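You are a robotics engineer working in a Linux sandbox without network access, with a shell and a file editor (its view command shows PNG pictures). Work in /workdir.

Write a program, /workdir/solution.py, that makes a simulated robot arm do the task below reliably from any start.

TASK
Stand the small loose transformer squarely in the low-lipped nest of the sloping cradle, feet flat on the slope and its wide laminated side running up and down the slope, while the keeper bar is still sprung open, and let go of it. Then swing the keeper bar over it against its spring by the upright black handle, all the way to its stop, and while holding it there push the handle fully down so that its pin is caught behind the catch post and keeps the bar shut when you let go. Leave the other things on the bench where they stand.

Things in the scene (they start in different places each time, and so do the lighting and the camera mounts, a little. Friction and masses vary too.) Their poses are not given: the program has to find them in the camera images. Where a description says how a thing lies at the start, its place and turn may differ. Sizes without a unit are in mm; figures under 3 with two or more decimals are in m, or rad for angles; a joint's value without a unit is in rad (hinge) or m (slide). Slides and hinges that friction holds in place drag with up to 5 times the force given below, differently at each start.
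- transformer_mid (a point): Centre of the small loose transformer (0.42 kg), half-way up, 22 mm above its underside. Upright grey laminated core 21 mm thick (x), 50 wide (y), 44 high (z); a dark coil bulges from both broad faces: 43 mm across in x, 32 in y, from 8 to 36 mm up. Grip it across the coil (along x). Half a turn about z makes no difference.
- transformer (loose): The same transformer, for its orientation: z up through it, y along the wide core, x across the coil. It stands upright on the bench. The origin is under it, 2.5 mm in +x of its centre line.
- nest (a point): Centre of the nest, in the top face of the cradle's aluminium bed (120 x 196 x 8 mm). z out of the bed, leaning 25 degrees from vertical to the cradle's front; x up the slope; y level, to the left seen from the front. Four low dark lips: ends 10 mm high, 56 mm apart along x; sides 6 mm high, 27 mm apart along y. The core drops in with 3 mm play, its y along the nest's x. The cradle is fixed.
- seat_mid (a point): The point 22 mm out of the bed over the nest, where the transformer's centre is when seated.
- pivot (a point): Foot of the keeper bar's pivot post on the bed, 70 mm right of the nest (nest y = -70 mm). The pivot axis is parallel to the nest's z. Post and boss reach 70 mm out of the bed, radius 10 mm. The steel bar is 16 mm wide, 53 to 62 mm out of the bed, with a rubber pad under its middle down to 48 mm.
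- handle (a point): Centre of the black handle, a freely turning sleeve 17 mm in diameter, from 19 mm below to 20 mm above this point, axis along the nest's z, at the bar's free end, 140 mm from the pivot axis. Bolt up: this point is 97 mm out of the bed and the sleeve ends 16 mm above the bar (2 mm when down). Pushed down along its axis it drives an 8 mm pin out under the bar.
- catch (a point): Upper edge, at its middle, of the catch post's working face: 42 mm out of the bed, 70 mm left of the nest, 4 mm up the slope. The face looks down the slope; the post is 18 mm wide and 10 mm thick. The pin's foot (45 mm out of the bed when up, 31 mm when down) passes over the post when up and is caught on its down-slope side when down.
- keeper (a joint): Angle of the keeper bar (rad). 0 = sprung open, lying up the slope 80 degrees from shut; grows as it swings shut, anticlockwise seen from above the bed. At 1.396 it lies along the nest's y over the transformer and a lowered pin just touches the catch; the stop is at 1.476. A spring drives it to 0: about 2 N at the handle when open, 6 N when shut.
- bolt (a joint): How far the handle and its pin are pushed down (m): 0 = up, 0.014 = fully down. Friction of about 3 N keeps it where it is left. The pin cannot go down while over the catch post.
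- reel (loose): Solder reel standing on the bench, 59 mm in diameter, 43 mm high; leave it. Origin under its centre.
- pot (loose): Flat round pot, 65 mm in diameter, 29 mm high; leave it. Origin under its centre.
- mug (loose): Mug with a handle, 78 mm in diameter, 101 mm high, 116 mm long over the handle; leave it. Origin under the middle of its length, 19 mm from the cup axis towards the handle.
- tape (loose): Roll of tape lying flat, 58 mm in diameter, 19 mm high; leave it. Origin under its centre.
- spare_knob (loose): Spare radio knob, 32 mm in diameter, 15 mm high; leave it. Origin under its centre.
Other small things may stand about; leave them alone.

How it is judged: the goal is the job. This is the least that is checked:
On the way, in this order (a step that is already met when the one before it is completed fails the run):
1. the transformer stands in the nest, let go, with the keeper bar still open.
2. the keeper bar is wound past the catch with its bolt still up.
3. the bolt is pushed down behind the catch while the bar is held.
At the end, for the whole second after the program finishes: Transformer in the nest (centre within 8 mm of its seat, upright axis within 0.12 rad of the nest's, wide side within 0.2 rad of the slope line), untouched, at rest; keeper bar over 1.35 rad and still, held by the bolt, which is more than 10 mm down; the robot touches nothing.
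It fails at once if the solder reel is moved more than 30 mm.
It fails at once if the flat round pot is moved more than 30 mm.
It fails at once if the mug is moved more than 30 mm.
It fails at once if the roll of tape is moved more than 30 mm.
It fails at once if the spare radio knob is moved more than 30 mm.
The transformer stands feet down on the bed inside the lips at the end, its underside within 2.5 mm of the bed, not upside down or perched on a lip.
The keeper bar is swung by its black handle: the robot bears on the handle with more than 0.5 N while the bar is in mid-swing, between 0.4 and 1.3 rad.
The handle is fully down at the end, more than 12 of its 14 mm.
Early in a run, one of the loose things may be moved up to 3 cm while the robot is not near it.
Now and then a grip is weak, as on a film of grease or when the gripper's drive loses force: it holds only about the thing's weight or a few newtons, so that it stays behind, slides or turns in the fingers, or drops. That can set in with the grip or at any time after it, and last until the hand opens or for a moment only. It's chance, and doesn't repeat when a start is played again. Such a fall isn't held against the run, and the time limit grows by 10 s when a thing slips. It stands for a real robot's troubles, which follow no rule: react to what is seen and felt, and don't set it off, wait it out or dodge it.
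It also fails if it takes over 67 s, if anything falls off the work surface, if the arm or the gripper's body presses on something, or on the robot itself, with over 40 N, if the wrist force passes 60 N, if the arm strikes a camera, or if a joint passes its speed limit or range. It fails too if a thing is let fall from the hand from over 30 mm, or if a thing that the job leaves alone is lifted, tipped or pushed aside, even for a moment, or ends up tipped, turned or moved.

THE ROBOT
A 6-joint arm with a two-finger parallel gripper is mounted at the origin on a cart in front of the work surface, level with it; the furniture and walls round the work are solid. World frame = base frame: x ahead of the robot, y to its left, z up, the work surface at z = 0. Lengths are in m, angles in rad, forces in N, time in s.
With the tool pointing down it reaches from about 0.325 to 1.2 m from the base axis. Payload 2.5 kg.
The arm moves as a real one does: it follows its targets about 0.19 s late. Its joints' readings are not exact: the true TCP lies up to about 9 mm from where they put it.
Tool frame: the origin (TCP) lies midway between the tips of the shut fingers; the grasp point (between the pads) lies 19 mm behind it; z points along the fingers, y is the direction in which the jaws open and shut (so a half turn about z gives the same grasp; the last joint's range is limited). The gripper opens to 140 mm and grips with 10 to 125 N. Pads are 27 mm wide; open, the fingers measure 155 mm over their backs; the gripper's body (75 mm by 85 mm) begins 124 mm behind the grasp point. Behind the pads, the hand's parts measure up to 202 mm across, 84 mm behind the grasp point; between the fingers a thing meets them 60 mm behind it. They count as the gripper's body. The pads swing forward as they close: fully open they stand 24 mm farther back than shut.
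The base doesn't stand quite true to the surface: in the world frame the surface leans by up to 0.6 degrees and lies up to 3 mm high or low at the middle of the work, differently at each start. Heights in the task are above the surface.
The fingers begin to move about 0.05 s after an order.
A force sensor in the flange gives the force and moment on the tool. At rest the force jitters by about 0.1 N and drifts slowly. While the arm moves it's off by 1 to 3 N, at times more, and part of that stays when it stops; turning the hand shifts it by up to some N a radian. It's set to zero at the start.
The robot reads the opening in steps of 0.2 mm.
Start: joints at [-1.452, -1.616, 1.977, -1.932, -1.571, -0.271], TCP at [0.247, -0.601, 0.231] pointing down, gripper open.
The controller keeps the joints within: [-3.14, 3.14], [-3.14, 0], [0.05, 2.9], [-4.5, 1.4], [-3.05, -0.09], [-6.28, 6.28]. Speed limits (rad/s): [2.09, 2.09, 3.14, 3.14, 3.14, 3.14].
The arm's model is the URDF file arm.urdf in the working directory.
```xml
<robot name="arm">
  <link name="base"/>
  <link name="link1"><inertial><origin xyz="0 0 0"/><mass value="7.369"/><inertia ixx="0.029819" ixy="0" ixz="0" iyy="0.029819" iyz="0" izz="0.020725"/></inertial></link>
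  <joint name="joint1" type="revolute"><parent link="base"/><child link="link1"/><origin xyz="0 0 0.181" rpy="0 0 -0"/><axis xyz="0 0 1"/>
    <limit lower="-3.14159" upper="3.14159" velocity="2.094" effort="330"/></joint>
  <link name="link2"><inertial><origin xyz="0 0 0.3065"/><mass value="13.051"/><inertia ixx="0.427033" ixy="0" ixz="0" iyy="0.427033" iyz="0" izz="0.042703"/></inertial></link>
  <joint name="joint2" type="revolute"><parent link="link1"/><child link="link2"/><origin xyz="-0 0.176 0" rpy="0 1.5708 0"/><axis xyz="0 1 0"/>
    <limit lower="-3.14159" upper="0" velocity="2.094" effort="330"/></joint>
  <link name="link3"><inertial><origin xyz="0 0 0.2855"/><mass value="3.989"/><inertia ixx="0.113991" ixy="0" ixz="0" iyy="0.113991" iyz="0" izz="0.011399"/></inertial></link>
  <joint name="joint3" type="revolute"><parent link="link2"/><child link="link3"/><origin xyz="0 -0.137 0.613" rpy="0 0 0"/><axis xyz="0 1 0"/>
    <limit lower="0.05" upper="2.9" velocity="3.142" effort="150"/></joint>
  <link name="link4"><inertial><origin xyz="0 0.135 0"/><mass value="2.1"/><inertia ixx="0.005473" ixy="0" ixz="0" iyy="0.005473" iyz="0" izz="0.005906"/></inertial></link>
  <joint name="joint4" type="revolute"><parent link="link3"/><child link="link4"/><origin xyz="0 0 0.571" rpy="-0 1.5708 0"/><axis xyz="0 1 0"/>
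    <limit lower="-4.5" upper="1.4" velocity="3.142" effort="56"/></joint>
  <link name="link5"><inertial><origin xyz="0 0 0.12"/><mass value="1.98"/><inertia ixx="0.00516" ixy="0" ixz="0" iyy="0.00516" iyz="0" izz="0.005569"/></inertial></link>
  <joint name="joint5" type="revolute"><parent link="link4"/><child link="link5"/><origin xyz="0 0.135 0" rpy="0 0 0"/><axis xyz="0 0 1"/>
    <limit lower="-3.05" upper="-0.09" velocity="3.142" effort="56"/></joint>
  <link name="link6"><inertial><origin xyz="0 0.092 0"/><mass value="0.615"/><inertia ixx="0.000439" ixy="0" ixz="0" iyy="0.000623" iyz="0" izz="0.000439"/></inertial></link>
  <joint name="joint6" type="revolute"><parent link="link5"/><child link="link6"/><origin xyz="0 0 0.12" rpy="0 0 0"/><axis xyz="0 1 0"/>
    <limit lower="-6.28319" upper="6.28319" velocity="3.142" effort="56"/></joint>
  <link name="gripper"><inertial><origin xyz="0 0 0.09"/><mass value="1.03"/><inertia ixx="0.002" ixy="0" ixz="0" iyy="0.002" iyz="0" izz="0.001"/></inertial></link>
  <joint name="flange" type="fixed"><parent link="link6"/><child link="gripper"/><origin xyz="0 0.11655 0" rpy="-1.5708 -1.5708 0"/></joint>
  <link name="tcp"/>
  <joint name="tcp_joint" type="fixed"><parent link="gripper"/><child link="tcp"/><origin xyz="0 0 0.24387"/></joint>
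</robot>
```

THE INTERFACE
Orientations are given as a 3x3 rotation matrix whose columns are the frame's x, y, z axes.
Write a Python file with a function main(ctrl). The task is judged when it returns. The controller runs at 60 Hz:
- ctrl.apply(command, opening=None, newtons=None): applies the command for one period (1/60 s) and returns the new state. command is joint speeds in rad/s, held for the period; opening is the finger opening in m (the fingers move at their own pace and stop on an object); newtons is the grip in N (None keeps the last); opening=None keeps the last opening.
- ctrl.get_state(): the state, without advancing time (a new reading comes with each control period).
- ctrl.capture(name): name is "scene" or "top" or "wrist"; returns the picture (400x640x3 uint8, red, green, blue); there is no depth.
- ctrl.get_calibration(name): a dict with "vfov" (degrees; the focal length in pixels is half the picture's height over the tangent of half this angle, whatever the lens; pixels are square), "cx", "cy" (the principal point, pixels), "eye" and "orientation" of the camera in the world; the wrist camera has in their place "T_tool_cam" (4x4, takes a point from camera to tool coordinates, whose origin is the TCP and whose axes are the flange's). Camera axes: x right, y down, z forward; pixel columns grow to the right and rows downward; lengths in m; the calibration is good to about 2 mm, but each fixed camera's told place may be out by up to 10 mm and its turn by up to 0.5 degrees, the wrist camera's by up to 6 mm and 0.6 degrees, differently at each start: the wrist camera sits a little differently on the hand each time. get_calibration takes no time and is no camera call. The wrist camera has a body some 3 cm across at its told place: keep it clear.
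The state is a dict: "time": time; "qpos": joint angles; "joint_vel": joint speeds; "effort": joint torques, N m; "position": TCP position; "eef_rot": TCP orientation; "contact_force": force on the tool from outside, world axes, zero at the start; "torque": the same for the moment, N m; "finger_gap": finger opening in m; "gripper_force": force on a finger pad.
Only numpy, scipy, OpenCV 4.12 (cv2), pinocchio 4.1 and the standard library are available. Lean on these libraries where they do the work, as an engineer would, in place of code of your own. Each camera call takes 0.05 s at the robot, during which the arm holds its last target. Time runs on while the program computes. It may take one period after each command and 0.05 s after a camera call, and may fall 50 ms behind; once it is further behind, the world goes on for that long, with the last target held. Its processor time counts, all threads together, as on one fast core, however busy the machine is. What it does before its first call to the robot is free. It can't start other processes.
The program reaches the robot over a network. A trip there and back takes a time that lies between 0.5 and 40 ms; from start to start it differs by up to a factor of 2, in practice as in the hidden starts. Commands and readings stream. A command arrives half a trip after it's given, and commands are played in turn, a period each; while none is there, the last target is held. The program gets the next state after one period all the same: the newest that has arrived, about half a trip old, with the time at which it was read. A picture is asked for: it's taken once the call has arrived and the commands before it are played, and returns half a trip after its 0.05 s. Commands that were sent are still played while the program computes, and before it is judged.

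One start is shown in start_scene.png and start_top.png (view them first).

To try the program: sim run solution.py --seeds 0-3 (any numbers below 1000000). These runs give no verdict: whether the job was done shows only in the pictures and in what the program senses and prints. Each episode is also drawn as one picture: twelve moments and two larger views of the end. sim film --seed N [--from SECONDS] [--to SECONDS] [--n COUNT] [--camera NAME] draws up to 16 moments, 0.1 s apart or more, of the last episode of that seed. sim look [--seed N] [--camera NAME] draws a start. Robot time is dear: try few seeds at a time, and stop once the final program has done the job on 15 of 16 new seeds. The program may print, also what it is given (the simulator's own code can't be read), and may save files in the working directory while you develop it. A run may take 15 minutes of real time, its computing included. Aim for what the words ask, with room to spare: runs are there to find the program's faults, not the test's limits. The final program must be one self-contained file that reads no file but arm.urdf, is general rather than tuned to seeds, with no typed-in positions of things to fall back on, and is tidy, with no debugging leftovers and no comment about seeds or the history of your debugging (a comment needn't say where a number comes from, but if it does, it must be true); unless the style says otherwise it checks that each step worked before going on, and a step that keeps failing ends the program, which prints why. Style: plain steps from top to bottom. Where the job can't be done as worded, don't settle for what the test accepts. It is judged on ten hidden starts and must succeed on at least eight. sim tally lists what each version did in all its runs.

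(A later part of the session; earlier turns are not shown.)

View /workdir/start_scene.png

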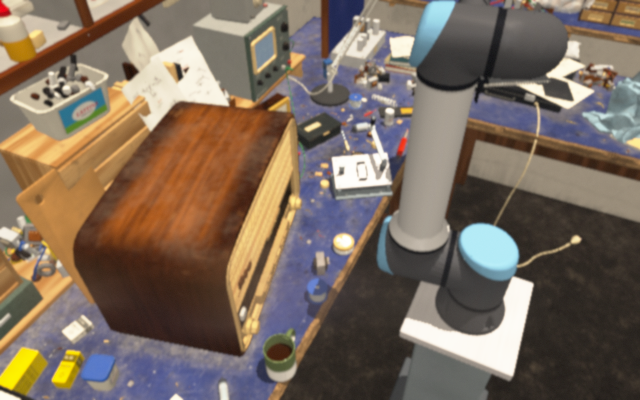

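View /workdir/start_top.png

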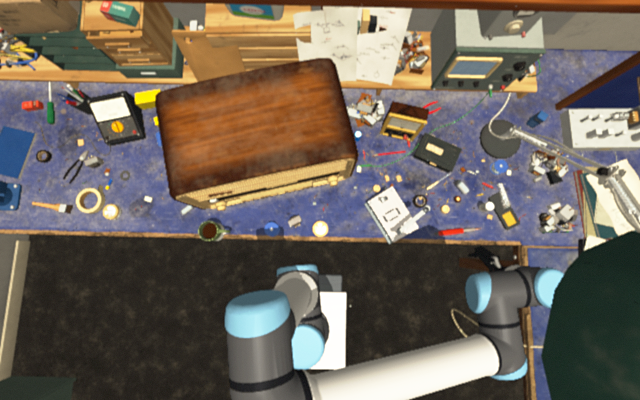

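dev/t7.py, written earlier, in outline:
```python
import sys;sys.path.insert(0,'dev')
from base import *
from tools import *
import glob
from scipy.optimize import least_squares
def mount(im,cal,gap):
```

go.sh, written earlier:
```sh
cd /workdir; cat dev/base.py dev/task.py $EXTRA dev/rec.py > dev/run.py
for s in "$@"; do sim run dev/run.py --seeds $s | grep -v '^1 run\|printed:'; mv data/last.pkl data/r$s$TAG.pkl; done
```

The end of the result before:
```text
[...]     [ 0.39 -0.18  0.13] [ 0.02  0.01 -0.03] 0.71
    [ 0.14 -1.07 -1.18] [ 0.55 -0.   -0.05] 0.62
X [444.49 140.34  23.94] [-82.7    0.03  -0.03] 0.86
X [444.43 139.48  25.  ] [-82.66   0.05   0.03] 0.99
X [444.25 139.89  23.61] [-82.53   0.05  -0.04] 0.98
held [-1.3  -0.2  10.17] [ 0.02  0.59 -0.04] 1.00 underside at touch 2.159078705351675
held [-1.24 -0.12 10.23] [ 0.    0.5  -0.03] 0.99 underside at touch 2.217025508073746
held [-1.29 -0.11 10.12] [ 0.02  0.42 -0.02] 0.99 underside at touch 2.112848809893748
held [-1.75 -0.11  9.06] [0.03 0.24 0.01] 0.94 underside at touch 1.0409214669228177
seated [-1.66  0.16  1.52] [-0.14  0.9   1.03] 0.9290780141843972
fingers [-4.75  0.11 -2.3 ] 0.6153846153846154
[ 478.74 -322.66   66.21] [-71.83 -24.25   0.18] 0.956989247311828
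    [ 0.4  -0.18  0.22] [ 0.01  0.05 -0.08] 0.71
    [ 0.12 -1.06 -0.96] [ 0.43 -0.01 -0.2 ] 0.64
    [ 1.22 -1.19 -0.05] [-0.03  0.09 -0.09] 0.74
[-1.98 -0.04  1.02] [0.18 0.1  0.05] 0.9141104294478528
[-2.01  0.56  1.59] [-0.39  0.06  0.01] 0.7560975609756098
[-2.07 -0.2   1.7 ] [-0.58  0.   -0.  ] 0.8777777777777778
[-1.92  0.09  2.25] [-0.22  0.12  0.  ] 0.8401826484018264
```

```bash
cd /workdir; bash dev/go.sh 20 25 3 9 32 2>&1 | sed 's/np.float64//; s/array//; s/\([0-9]\.[0-9]\{4\}\)[0-9]*/\1/g'
```

```text
seed 20: ran (36.48 s, 0.76 s of it while the program computed)
  peaks (forces smoothed over 0.04 s; joint_speed as a share of its limit): {'wrist_N': 34.04, 'joint_speed': 0.72}
      fingers [-1.4  -1.14 -3.63] 0.625
      nest [ 461.7  -355.87   67.09] [-60.72 -24.73   0.08] 0.9169
      far [0.65, 0.51, 0.37] [433.05 140.53  22.97] [-54.55   0.08   0.04] 0.9788
      near [433.51 140.41  19.91] [-54.61   0.15   0.08] 0.9859
      held [-0.06 -0.15 -1.85] [-0.1   0.16 -0.15] 0.9932
      held [-0.15 -0.16 -2.25] [-0.08  0.14 -0.24] 0.9864
      held [-0.09 -0.16 -2.17] [-0.08  0.17 -0.26] 0.9864
      held [-0.58 -0.17 -3.  ] [ 0.   -1.29 -0.23] 0.9932
      nest again [ 0.7  -0.54 -0.98] [0.2  0.01 0.03] 0.8921
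      touch 0.0117 17.6
      seated [0.88 0.55 4.07] [0.05 1.51 2.25] 0.7558
      nest at handle [ 2.07  0.38 -1.22] [ 0.06 -0.11 -0.07] 0.7906
      handle [-0.63  0.42 -0.02] [0. 0. 0.] 0.9166
      gripped 0.0157 ((0.0016), ([0.2 , 3.03, 1.97])) 24.1667
      swung 3.0677e-05 -0.0004 ((1.4150), ([ 0.07, -2.4 , -5.19])) 27.3
      stop True 3.0950e-05 -0.0007 ((1.5033), ([  1.3 ,  -9.62, -10.38])) 28.85
      hold ((1.4977), ([-0.49, -5.  , -2.96]))
      pushed 0.0148 ((1.4865), ([-1.61, -1.92, 31.6 ])) 31.9833
      eased 3.0864e-05 -0.0147 ((1.4335), ([ 0.72, -1.36,  2.2 ])) 32.7833
      caught True 3.0864e-05 -0.0147 ((1.4081), ([-0.01,  5.11, 10.57])) 33.3667
seed 20 drawn, picture: /workdir/pics/film_10_20.png
seed 25: ran (36.55 s, 0.63 s of it while the program computed)
  peaks (forces smoothed over 0.04 s; joint_speed as a share of its limit): {'wrist_N': 35.67, 'joint_speed': 0.72}
      fingers [-3.13 -5.33 -1.8 ] 0.6153
      nest [ 457.52 -384.49   65.98] [-63.34 -24.71  -0.08] 0.9064
      far [0.61, 0.55, 0.33] [435.34 151.4   24.06] [-81.92  -0.01   0.01] 0.8732
      near [435.23 151.84  21.02] [-81.89  -0.08   0.  ] 0.9574
      held [-0.98 -0.08 -1.83] [ 0.06 -0.4  -0.09] 0.9798
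      held [-0.91 -0.13 -1.71] [ 0.09 -0.56 -0.17] 0.9731
      held [-0.96 -0.13 -1.67] [ 0.14 -0.36 -0.25] 1.0
      held [-1.05 -0.21 -2.04] [ 0.18 -0.   -0.41] 0.9324
      nest again [ 0.12 -0.1  -0.43] [-0.19  0.   -0.03] 0.8676
      touch 0.0109 17.7
      seated [-0.88  0.49  2.86] [-0.56 -3.83 -0.18] 0.7630
      nest at handle [ 0.17 -0.57  0.3 ] [ 0.32  0.05 -0.16] 0.7969
      handle [ 0.2   0.16 -0.01] [0. 0. 0.] 0.9583
      gripped 0.0157 ((0.0009), ([-0.33,  1.53,  2.03])) 24.325
      swung 0.0004 -0.0010 ((1.4136), ([-1.61, -6.67, -4.24])) 27.4583
      stop True 0.0004 -0.0011 ((1.4827), ([ -1.63, -14.34, -10.94])) 28.725
      hold ((1.4769), ([-2.8 , -9.54, -2.5 ]))
      pushed 0.0148 ((1.4652), ([-5.4 , -5.26, 32.38])) 31.875
      eased 0.0002 -0.0152 ((1.4337), ([-1.27, -6.69,  0.95])) 32.5417
      caught True 0.0002 -0.0153 ((1.3890), ([-2.4 ,  0.71,  9.91])) 33.4083
seed 25 drawn, picture: /workdir/pics/film_11_25.png
seed 3: ran (36.94 s, 0.85 s of it while the program computed)
  peaks (forces smoothed over 0.04 s; joint_speed as a share of its limit): {'wrist_N': 37.94, 'joint_speed': 0.72}
      fingers [-1.   -1.33 -4.13] 0.6346
      nest [ 452.31 -345.04   60.02] [-67.88 -24.57   0.71] 0.9134
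      far [0.71, 0.54, 0.4] [435.36 198.78  17.23] [-65.54   0.03   0.04] 0.8794
      near [435.71 198.68  16.9 ] [-65.4    0.07   0.08] 0.9577
      held [-0.04 -0.17 -0.86] [-0.02  0.2   0.  ] 0.9932
      held [-0.04 -0.13 -1.03] [-0.07  0.28  0.04] 0.9932
      held [-0.06 -0.1  -1.07] [-0.09  0.25  0.09] 0.9864
      held [-0.19 -0.11 -1.09] [-0.13  0.38  0.1 ] 0.9729
      nest again [ 0.59 -0.16 -0.38] [ 0.04  0.   -0.02] 0.8407
      touch 0.0110 17.9417
      seated [-0.55  0.44  5.2 ] [-0.4   0.14  1.42] 0.8439
      nest at handle [ 1.4   0.54 -1.22] [ 0.1   0.02 -0.1 ] 0.7890
      handle [ 0.01  0.11 -0.02] [0. 0. 0.] 0.9375
      gripped 0.0157 ((0.0007), ([-0.35,  1.82,  1.71])) 24.6
      swung 3.9449e-06 -0.0005 ((1.4146), ([-3.28, -7.54, -5.14])) 27.7333
      stop True -0.0001 -0.0008 ((1.4950), ([ -2.42, -14.61, -10.16])) 29.1833
      hold ((1.4888), ([ -2.83, -10.85,  -2.32]))
      pushed 0.0148 ((1.4782), ([-7.53, -5.79, 33.02])) 32.3333
      eased -0.0003 -0.0148 ((1.4341), ([-0.38, -6.13,  1.37])) 33.0833
      caught True -0.0003 -0.0149 ((1.3993), ([-1.33,  0.37,  9.08])) 33.8
seed 3 drawn, picture: /workdir/pics/film_12_3.png
seed 9: ran (35.39 s, 0.78 s of it while the program computed)
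  peaks (forces smoothed over 0.04 s; joint_speed as a share of its limit): {'wrist_N': 35.39, 'joint_speed': 0.72}
      fingers [-0.58  1.48 -2.88] 0.6153
      nest [ 512.32 -310.62   64.65] [-67.6  -24.71  -0.71] 0.8827
      far [0.6, 0.55, 0.3] [ 427.39 -120.56   20.27] [-131.12   -0.07    0.01] 0.9341
      near [ 427.85 -120.05   19.93] [-131.04   -0.16    0.01] 0.9432
      held [-0.73  0.02 -1.4 ] [-0.08 -1.01 -0.32] 0.9932
      held [-0.72 -0.   -1.5 ] [-0.11 -1.05 -0.53] 0.9932
      held [-0.75 -0.01 -1.59] [-0.04 -1.08 -0.65] 0.9932
      held [-1.    0.01 -1.99] [-0.02 -0.67 -0.63] 0.9662
      nest again [-0.31  0.78 -0.5 ] [-0.09 -0.   -0.03] 0.9452
      touch 0.0112 16.725
      seated [ 0.03 -0.55  3.5 ] [-0.22 -1.09 -0.1 ] 0.8972
      nest at handle [-1.52  1.78  1.16] [-0.07  0.14  0.05] 0.8346
      handle [ 0.53  0.08 -0.02] [0. 0. 0.] 0.8541
      gripped 0.0157 ((0.0002), ([-0.68,  0.32,  1.54])) 23.2167
      swung -0.0010 2.8017e-05 ((1.4159), ([-7.6 , -9.15, -5.53])) 26.35
      stop True -0.0017 -0.0003 ((1.4830), ([ -3.67, -16.79,  -9.53])) 27.6
      hold ((1.4779), ([ -4.91, -12.28,  -3.78]))
      pushed 0.0149 ((1.4679), ([-9.92, -8.67, 31.33])) 30.75
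      eased -0.0020 -0.0145 ((1.4341), ([-2.72, -7.93,  0.1 ])) 31.4167
      caught True -0.0021 -0.0146 ((1.3885), ([-1.58, -1.31,  8.43])) 32.2833
seed 9 drawn, picture: /workdir/pics/film_13_9.png
seed 32: stopped at 6.17 s: the arm or the gripper's body pressed on something with over 40 N (gripper body on radio_c2) (6.17 s, 0.76 s of it while the program computed)
  peaks (forces smoothed over 0.04 s; joint_speed as a share of its limit): {'wrist_N': 48.08, 'joint_speed': 0.5}
      fingers [-0.8  -2.28 -3.98] 0.625
      nest [ 456.32 -350.38   65.82] [-65.71 -24.65   0.42] 0.9054
seed 32 drawn, picture: /workdir/pics/film_14_32.png
mv: cannot stat 'data/last.pkl': No such file or directory
```

```bash
cd /workdir; sim film --seed 32 --from 5.4 --to 6.2 --n 4 --camera top;  sim film --seed 32 --from 5.4 --to 6.2 --n 4 --camera wrist
```

View /workdir/pics/film_14_32.png

```text
picture: /workdir/pics/part_0_32.png
picture: /workdir/pics/part_1_32.png
```

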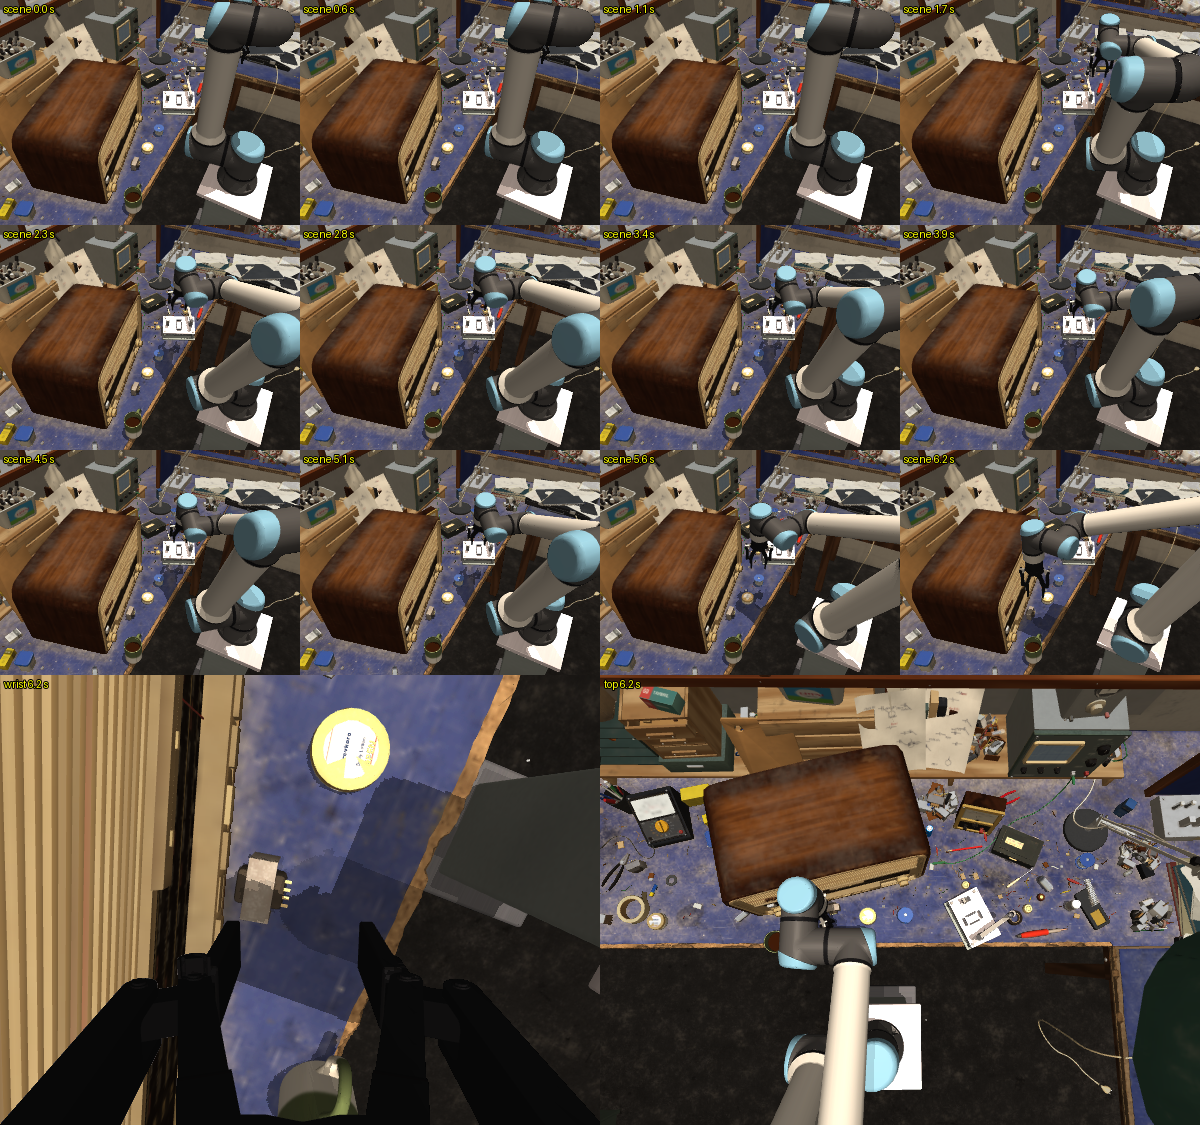

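```bash
cd /workdir; sim film --seed 32 --from 0 --to 5 --n 6 --camera top
```

View /workdir/pics/part_1_32.png

View /workdir/pics/part_2_32.png

```text
picture: /workdir/pics/part_2_32.png
```

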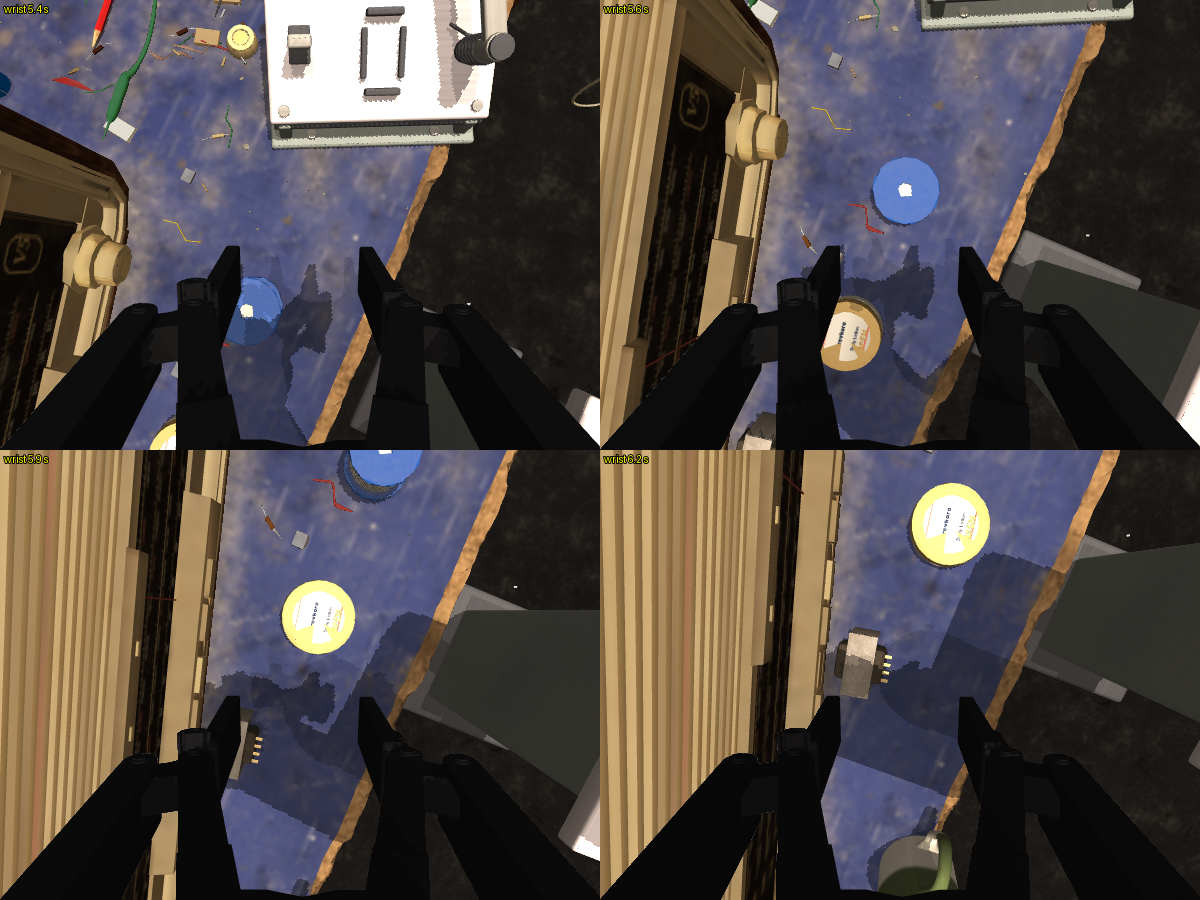

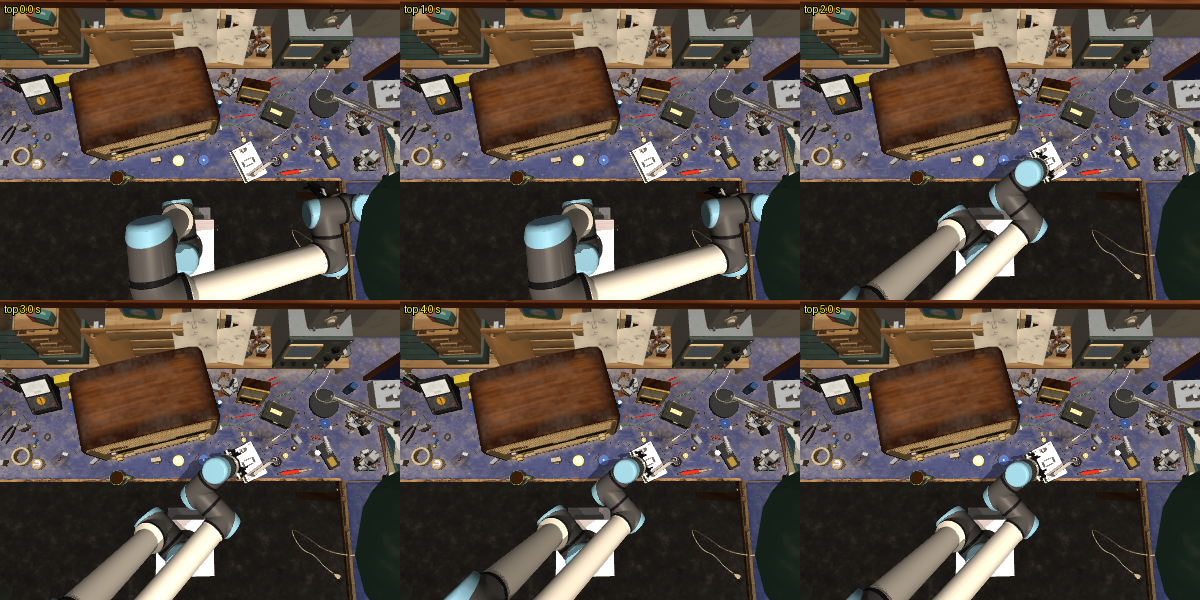

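```bash
cd /workdir; sim film --seed 32 --from 0 --to 5.6 --n 4 --camera top; python - <<'E'
import cv2,numpy as np
im=cv2.imread('pics/part_3_32.png');print(im.shape)
h,w=im.shape[0]//2,im.shape[1]//2
c=[cv2.resize(im[y+int(h*.45):y+int(h*.65),x+int(w*.28):x+int(w*.58)],None,fx=5,fy=5,interpolation=cv2.INTER_CUBIC) for y in (0,h) for x in (0,w)]
cv2.imwrite('data/m.png',np.vstack([np.hstack(c[:2]),np.hstack(c[2:])]))
E
cat > dev/radio.py <<'E'
from t7 import *
sift=cv2.SIFT_create(contrastThreshold=.01);pts=[]
for name in ('p3','r0','r3','r20','r25'):
    log,sh,cal,K=pickle.load(open(f'data/{name}.pkl','rb'));V=views([s[1:3] for s in sh if s[0]=='wrist'],cal['wrist'],K['mount'])[2:8 if name=='p3' else 7]
    F=[sift.detectAndCompute(cv2.cvtColor(v.image,cv2.COLOR_RGB2GRAY),None) for v in V]
    for i in range(len(V)):
        for j in range(i):
            if norm(V[i].eye-V[j].eye)<.05: continue
            for a,b in cv2.BFMatcher().knnMatch(F[i][1],F[j][1],k=2):
                if a.distance>.65*b.distance: continue
                pa,pb=np.array(F[i][0][a.queryIdx].pt),np.array(F[j][0][a.trainIdx].pt);A=np.zeros((3,3));B=np.zeros(3);R=[]
                for v,p in((V[i],pa),(V[j],pb)):
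                    r=v.camera[:3,:3]@np.append((p-v.centre)/v.focal,1);r/=norm(r);P=np.eye(3)-np.outer(r,r);A+=P;B+=P@v.eye;R.append(r)
                if R[0]@R[1]>np.cos(.06):continue
                X=np.linalg.solve(A,B)
                if norm(V[i].project(X)-pa)<1 and X[2]>.012 and X[0]>.57-.232*X[1]-.05 and X[0]<.7: pts.append(X)
pts=np.array(pts);np.save('data/radio.npy',pts)
for lo in np.arange(.01,.25,.015):
    p=pts[(pts[:,2]>lo)&(pts[:,2]<lo+.015)]
    if len(p)>3: print('%.3f'%lo,len(p),np.percentile((p[:,0]+.232*p[:,1])*1e3,[5,25,50,75]),np.polyfit(p[:,1],p[:,0],1)[0].round(2),p[:,1].min().round(2),p[:,1].max().round(2))
E
python dev/radio.py
```

View /workdir/data/m.png

```text
picture: /workdir/pics/part_3_32.png
(900, 1200, 3)
0.010 6 [525.51 531.26 557.35 570.4 ] -0.54 0.0 0.14
0.055 8 [563.05 564.75 565.4  571.61] -0.31 -0.07 0.18
0.070 85 [563.69 565.69 566.33 568.02] -0.27 -0.1 0.28
0.085 46 [585.29 588.21 588.84 589.89] -0.23 -0.08 0.25
0.100 80 [586.85 588.1  589.08 590.28] -0.24 -0.07 0.27
0.115 20 [588.98 590.55 591.19 591.57] -0.24 -0.05 0.16
0.130 12 [586.61 589.65 591.12 591.98] -0.25 -0.05 0.2
0.145 5 [589.63 589.75 590.46 590.64] -0.25 -0.02 0.02
```

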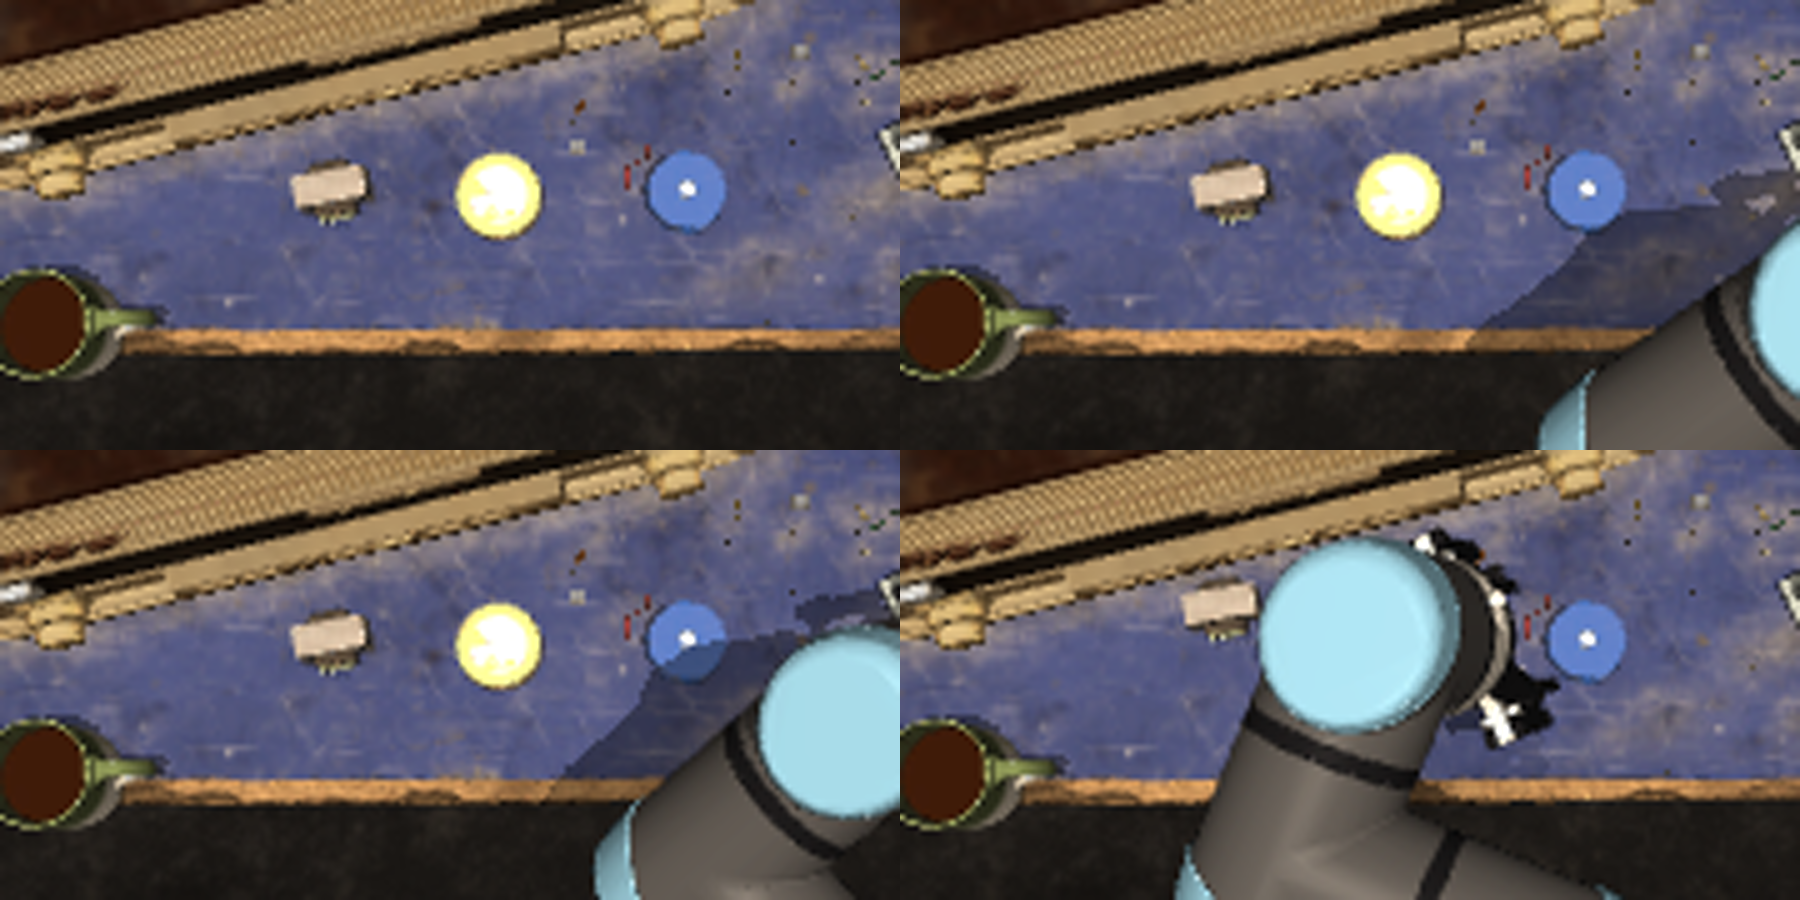

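```bash
cd /workdir; cat >> dev/base.py <<'E'
def spot_wall(top, place, height=0.07):
    """The front of the big wooden cabinet behind `place`, as a frame whose x points out of it."""
    depth, length = np.meshgrid(np.arange(0.02, 0.26, 0.002), np.arange(-0.12, 0.12, 0.004))
    grid = np.dstack([-depth, length, np.full_like(depth, height)])
    rgb = np.log(top.image.astype(np.float32) + 30)
    warmth = np.clip(rgb[..., 0] - rgb[..., 2], -0.1, 0.3)
    found = []
    for yaw in degrees(140, 221, 2):
        frame = shift(*place[:2], 0) @ turn(0, 0, yaw)
        pixels = top.project(apply(frame, grid)).astype(np.float32)
        profile = cv2.remap(warmth, pixels, None, cv2.INTER_LINEAR).mean(0)
        rise = np.convolve(profile, [1] * 5 + [0] + [-1] * 5, "valid")
        found.append((rise.max(), frame @ shift(-depth[0, rise.argmax() + 5], 0, 0)))
    return max(found, key=lambda pair: pair[0])


E
cat > dev/t10.py <<'E'
from t7 import *
cal=pickle.load(open(glob.glob('data/p0_*')[0],'rb'))['top'][1];o=[]
for i in range(48):
    v=View(cv2.imread(f'data/top/{i}.png')[:,:,::-1].copy(),cal,pose(cal['orientation'],cal['eye']))
    c=spot_transformer(v);p=c[0][1][:3,3];s,W=spot_wall(v,p);o.append((s,np.degrees(np.arctan2(W[1,0],W[0,0]))%360,apply(inv(W),p)[0]*1e3,c[0][0],c[0][0]-c[1][0],spot_cradle(v)[0]))
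o=np.array(o);print(o.min(0),o.max(0),np.sort(o[:,2]).round())
ims=[]
for name in ('r0','r3','r9','r20','r25'):
    log,sh,cal,K=pickle.load(open(f'data/{name}.pkl','rb'));tc=cal['top'];v=View(sh[0][1],tc,pose(tc['orientation'],tc['eye']))
    V=views([s[1:3] for s in sh if s[0]=='wrist'],cal['wrist'],K['mount']);N=K['nest']
    off=(N-spot_cradle(v)[1])[:3,3]*(1,1,0);p=spot_transformer(v)[0][1][:3,3];s,W=spot_wall(v,p);W=shift(*off)@W
    print(name,'off',off*1e3,'miss',(p+off-V[4].tool[:3,3])[:2]*1e3,'wall',(W[0,3]+.24*W[1,3])*1e3)
    w=V[8];w.hand=w.hand+[Box((28*s,33*s),(-15,15),(0,10),frame=inv(w.tool)@N) for s in(-1,1)]+[Box((-20,20),(13.5*s,18.5*s),(0,6),frame=inv(w.tool)@N) for s in(-1,1)]
    T,q=fit([w],TRANSFORMER,N@SEAT,[.005]*3+[.1]*3);print('  seated',show(inv(N@SEAT)@T),q);ims.append(draw(w,TRANSFORMER,T,4))
    e=V[10];N2,q=fit([e],BED[:3]+keeper_model(CAUGHT)[:3],K['knest'],[.003]*3+[.002,.002,.005]);print('  final',q,[round(fit([e],keeper_model(CAUGHT,b)[3:],N2,[1e-4,1e-4,1e-5]+[1e-5]*3,(2,))[1],2) for b in np.arange(0,.02,.002)])
    ims.append(draw(e,keeper_model(CAUGHT,.014)[3:],N2,6,20))
sheet(ims)
E
python dev/t10.py
```

View /workdir/data/m.png

```text
[  0.76 192.    48.     0.67   0.14   0.53] [  1.68 214.   176.     0.89   0.37   0.66] [ 48.  50.  62.  68.  70.  80.  82.  84.  84.  84.  86.  86.  92.  92.  92.  94.  94.  96.  98.  98. 100. 102. 104. 106. 106. 106. 110. 110. 110. 112. 114. 118. 120. 120. 120. 122. 122. 126. 128.
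 134. 138. 148. 148. 150. 150. 154. 158. 176.]
r0 off [-8.66  0.62 -0.  ] miss [-0.38 24.43] wall 567.6831206978056
  seated [-2.32  0.13  2.76] [-0.14  1.31  0.99] 0.9219858156028369
  final 0.8793969849246231 [np.float64(0.06), np.float64(0.08), np.float64(0.19), np.float64(0.15), np.float64(0.12), np.float64(0.23), np.float64(0.29), np.float64(0.29), np.float64(0.04), np.float64(0.0)]
r3 off [-5.85 10.75 -0.  ] miss [-21.4   14.65] wall 562.4935757845473
  seated [0.05 0.28 4.86] [-0.36  0.14  1.41] 0.8439716312056738
  final 0.8010471204188482 [np.float64(0.12), np.float64(0.23), np.float64(0.17), np.float64(0.19), np.float64(0.12), np.float64(0.19), np.float64(0.33), np.float64(0.29), np.float64(0.17), np.float64(0.0)]
r9 off [-18.9   -4.52  -0.  ] miss [-15.68  -3.99] wall 563.3521784015134
  seated [-0.23  0.25  3.03] [-0.3  -1.22 -0.14] 0.8972972972972973
  final 0.7564766839378239 [np.float64(0.25), np.float64(0.23), np.float64(0.25), np.float64(0.23), np.float64(0.48), np.float64(0.58), np.float64(0.58), np.float64(0.23), np.float64(0.1), np.float64(0.08)]
r20 off [-7.58 15.36  0.  ] miss [-4.   35.39] wall 558.4356418437139
  seated [-0.59 -0.05  4.07] [0.22 3.65 2.08] 0.8085106382978723
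  final 0.8802083333333334 [np.float64(0.19), np.float64(0.29), np.float64(0.35), np.float64(0.33), np.float64(0.25), np.float64(0.23), np.float64(0.35), np.float64(0.79), np.float64(0.83), np.float64(0.44)]
r25 off [1.32 4.61 0.  ] miss [-20.04  19.84] wall 559.6135783929515
  seated [-0.75  0.41  2.43] [-0.76 -3.82 -0.2 ] 0.7677725118483413
  final 0.7817258883248731 [np.float64(0.27), np.float64(0.25), np.float64(0.35), np.float64(0.38), np.float64(0.67), np.float64(0.9), np.float64(0.71), np.float64(0.38), np.float64(0.15), np.float64(0.1)]
```

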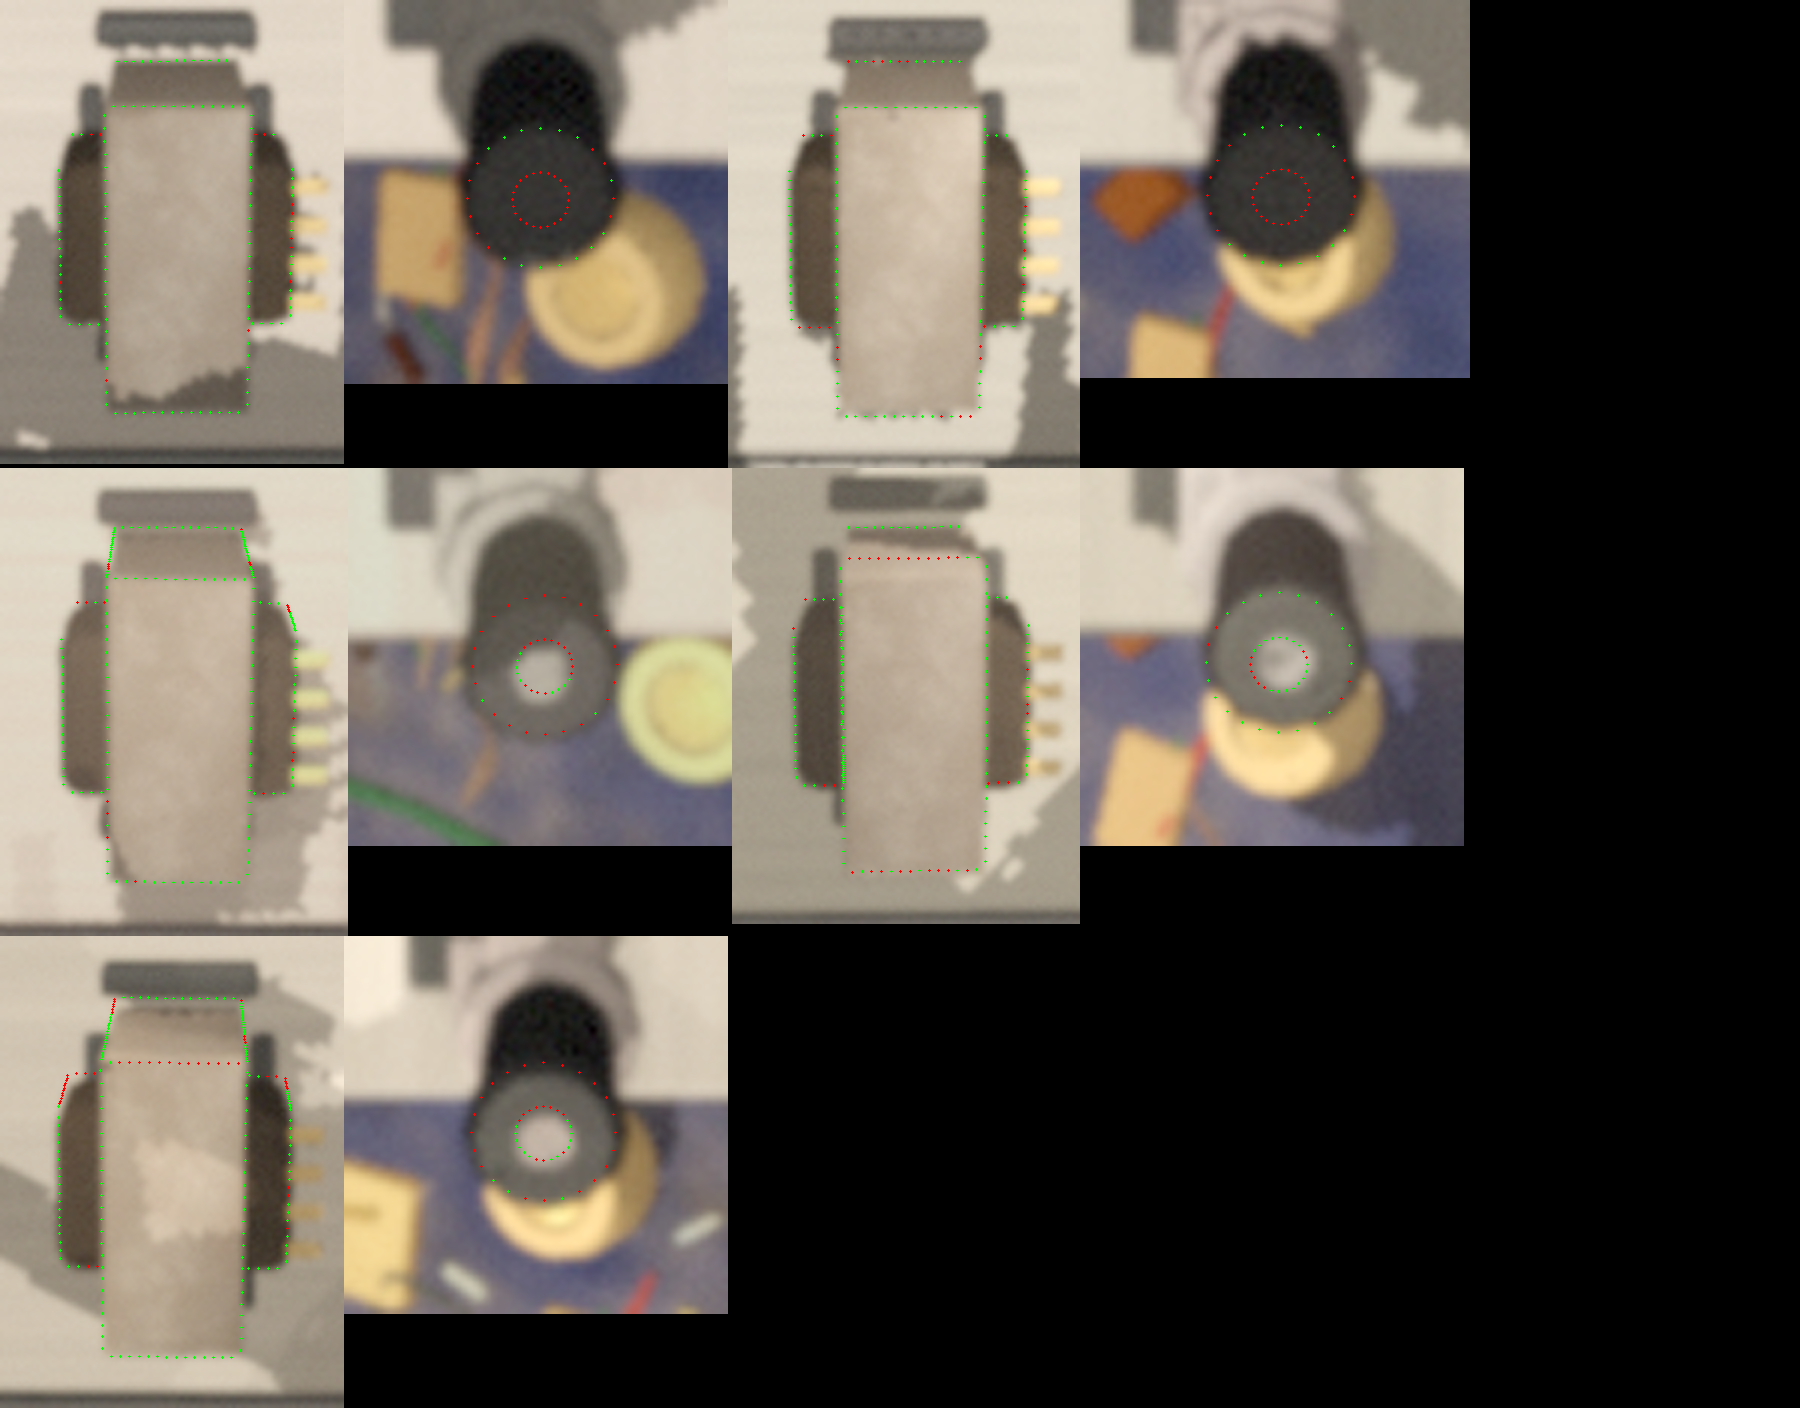

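```bash
cd /workdir; cat > dev/t11.py <<'E'
from t7 import *
log,sh,cal,K=pickle.load(open('data/p3.pkl','rb'));sh=[s[1:3] for s in sh if s[0]=='wrist'];cal=cal['wrist']
V=views(sh,cal,mount(sh[1][0],cal,.064))[2:10]
X=shift(.476,.0274,.022)@turn(0,0,np.radians(-86.9));Ts=[fit([v],TRANSFORMER,X,[.01]*3+[.002,.002,.1])[0] for v in V]
def sc(y,z,p):
    P=np.array([[a*p,y,z] for a in(-1.5,-.5,.5,1.5)])*MM
    return np.mean([cv2.remap(v.image.astype(np.float32),v.project(apply(T,P)).astype(np.float32)[None],None,1)[0,:,0].mean() for v,T in zip(V,Ts)])
print(sorted([(round(sc(y,z,p)),y,z,p) for y in np.arange(-27,-19.,1) for z in np.arange(0,15.) for p in(6.5,7,7.5)])[-6:])
E
python dev/t11.py
```

```text
fingers [-3.59 -5.31 -2.15] 0.6057692307692307
[(252, np.float64(-22.0), np.float64(11.0), 7), (252, np.float64(-22.0), np.float64(12.0), 6.5), (252, np.float64(-21.0), np.float64(12.0), 7), (253, np.float64(-24.0), np.float64(12.0), 7), (253, np.float64(-23.0), np.float64(12.0), 7), (253, np.float64(-22.0), np.float64(12.0), 7)]
```

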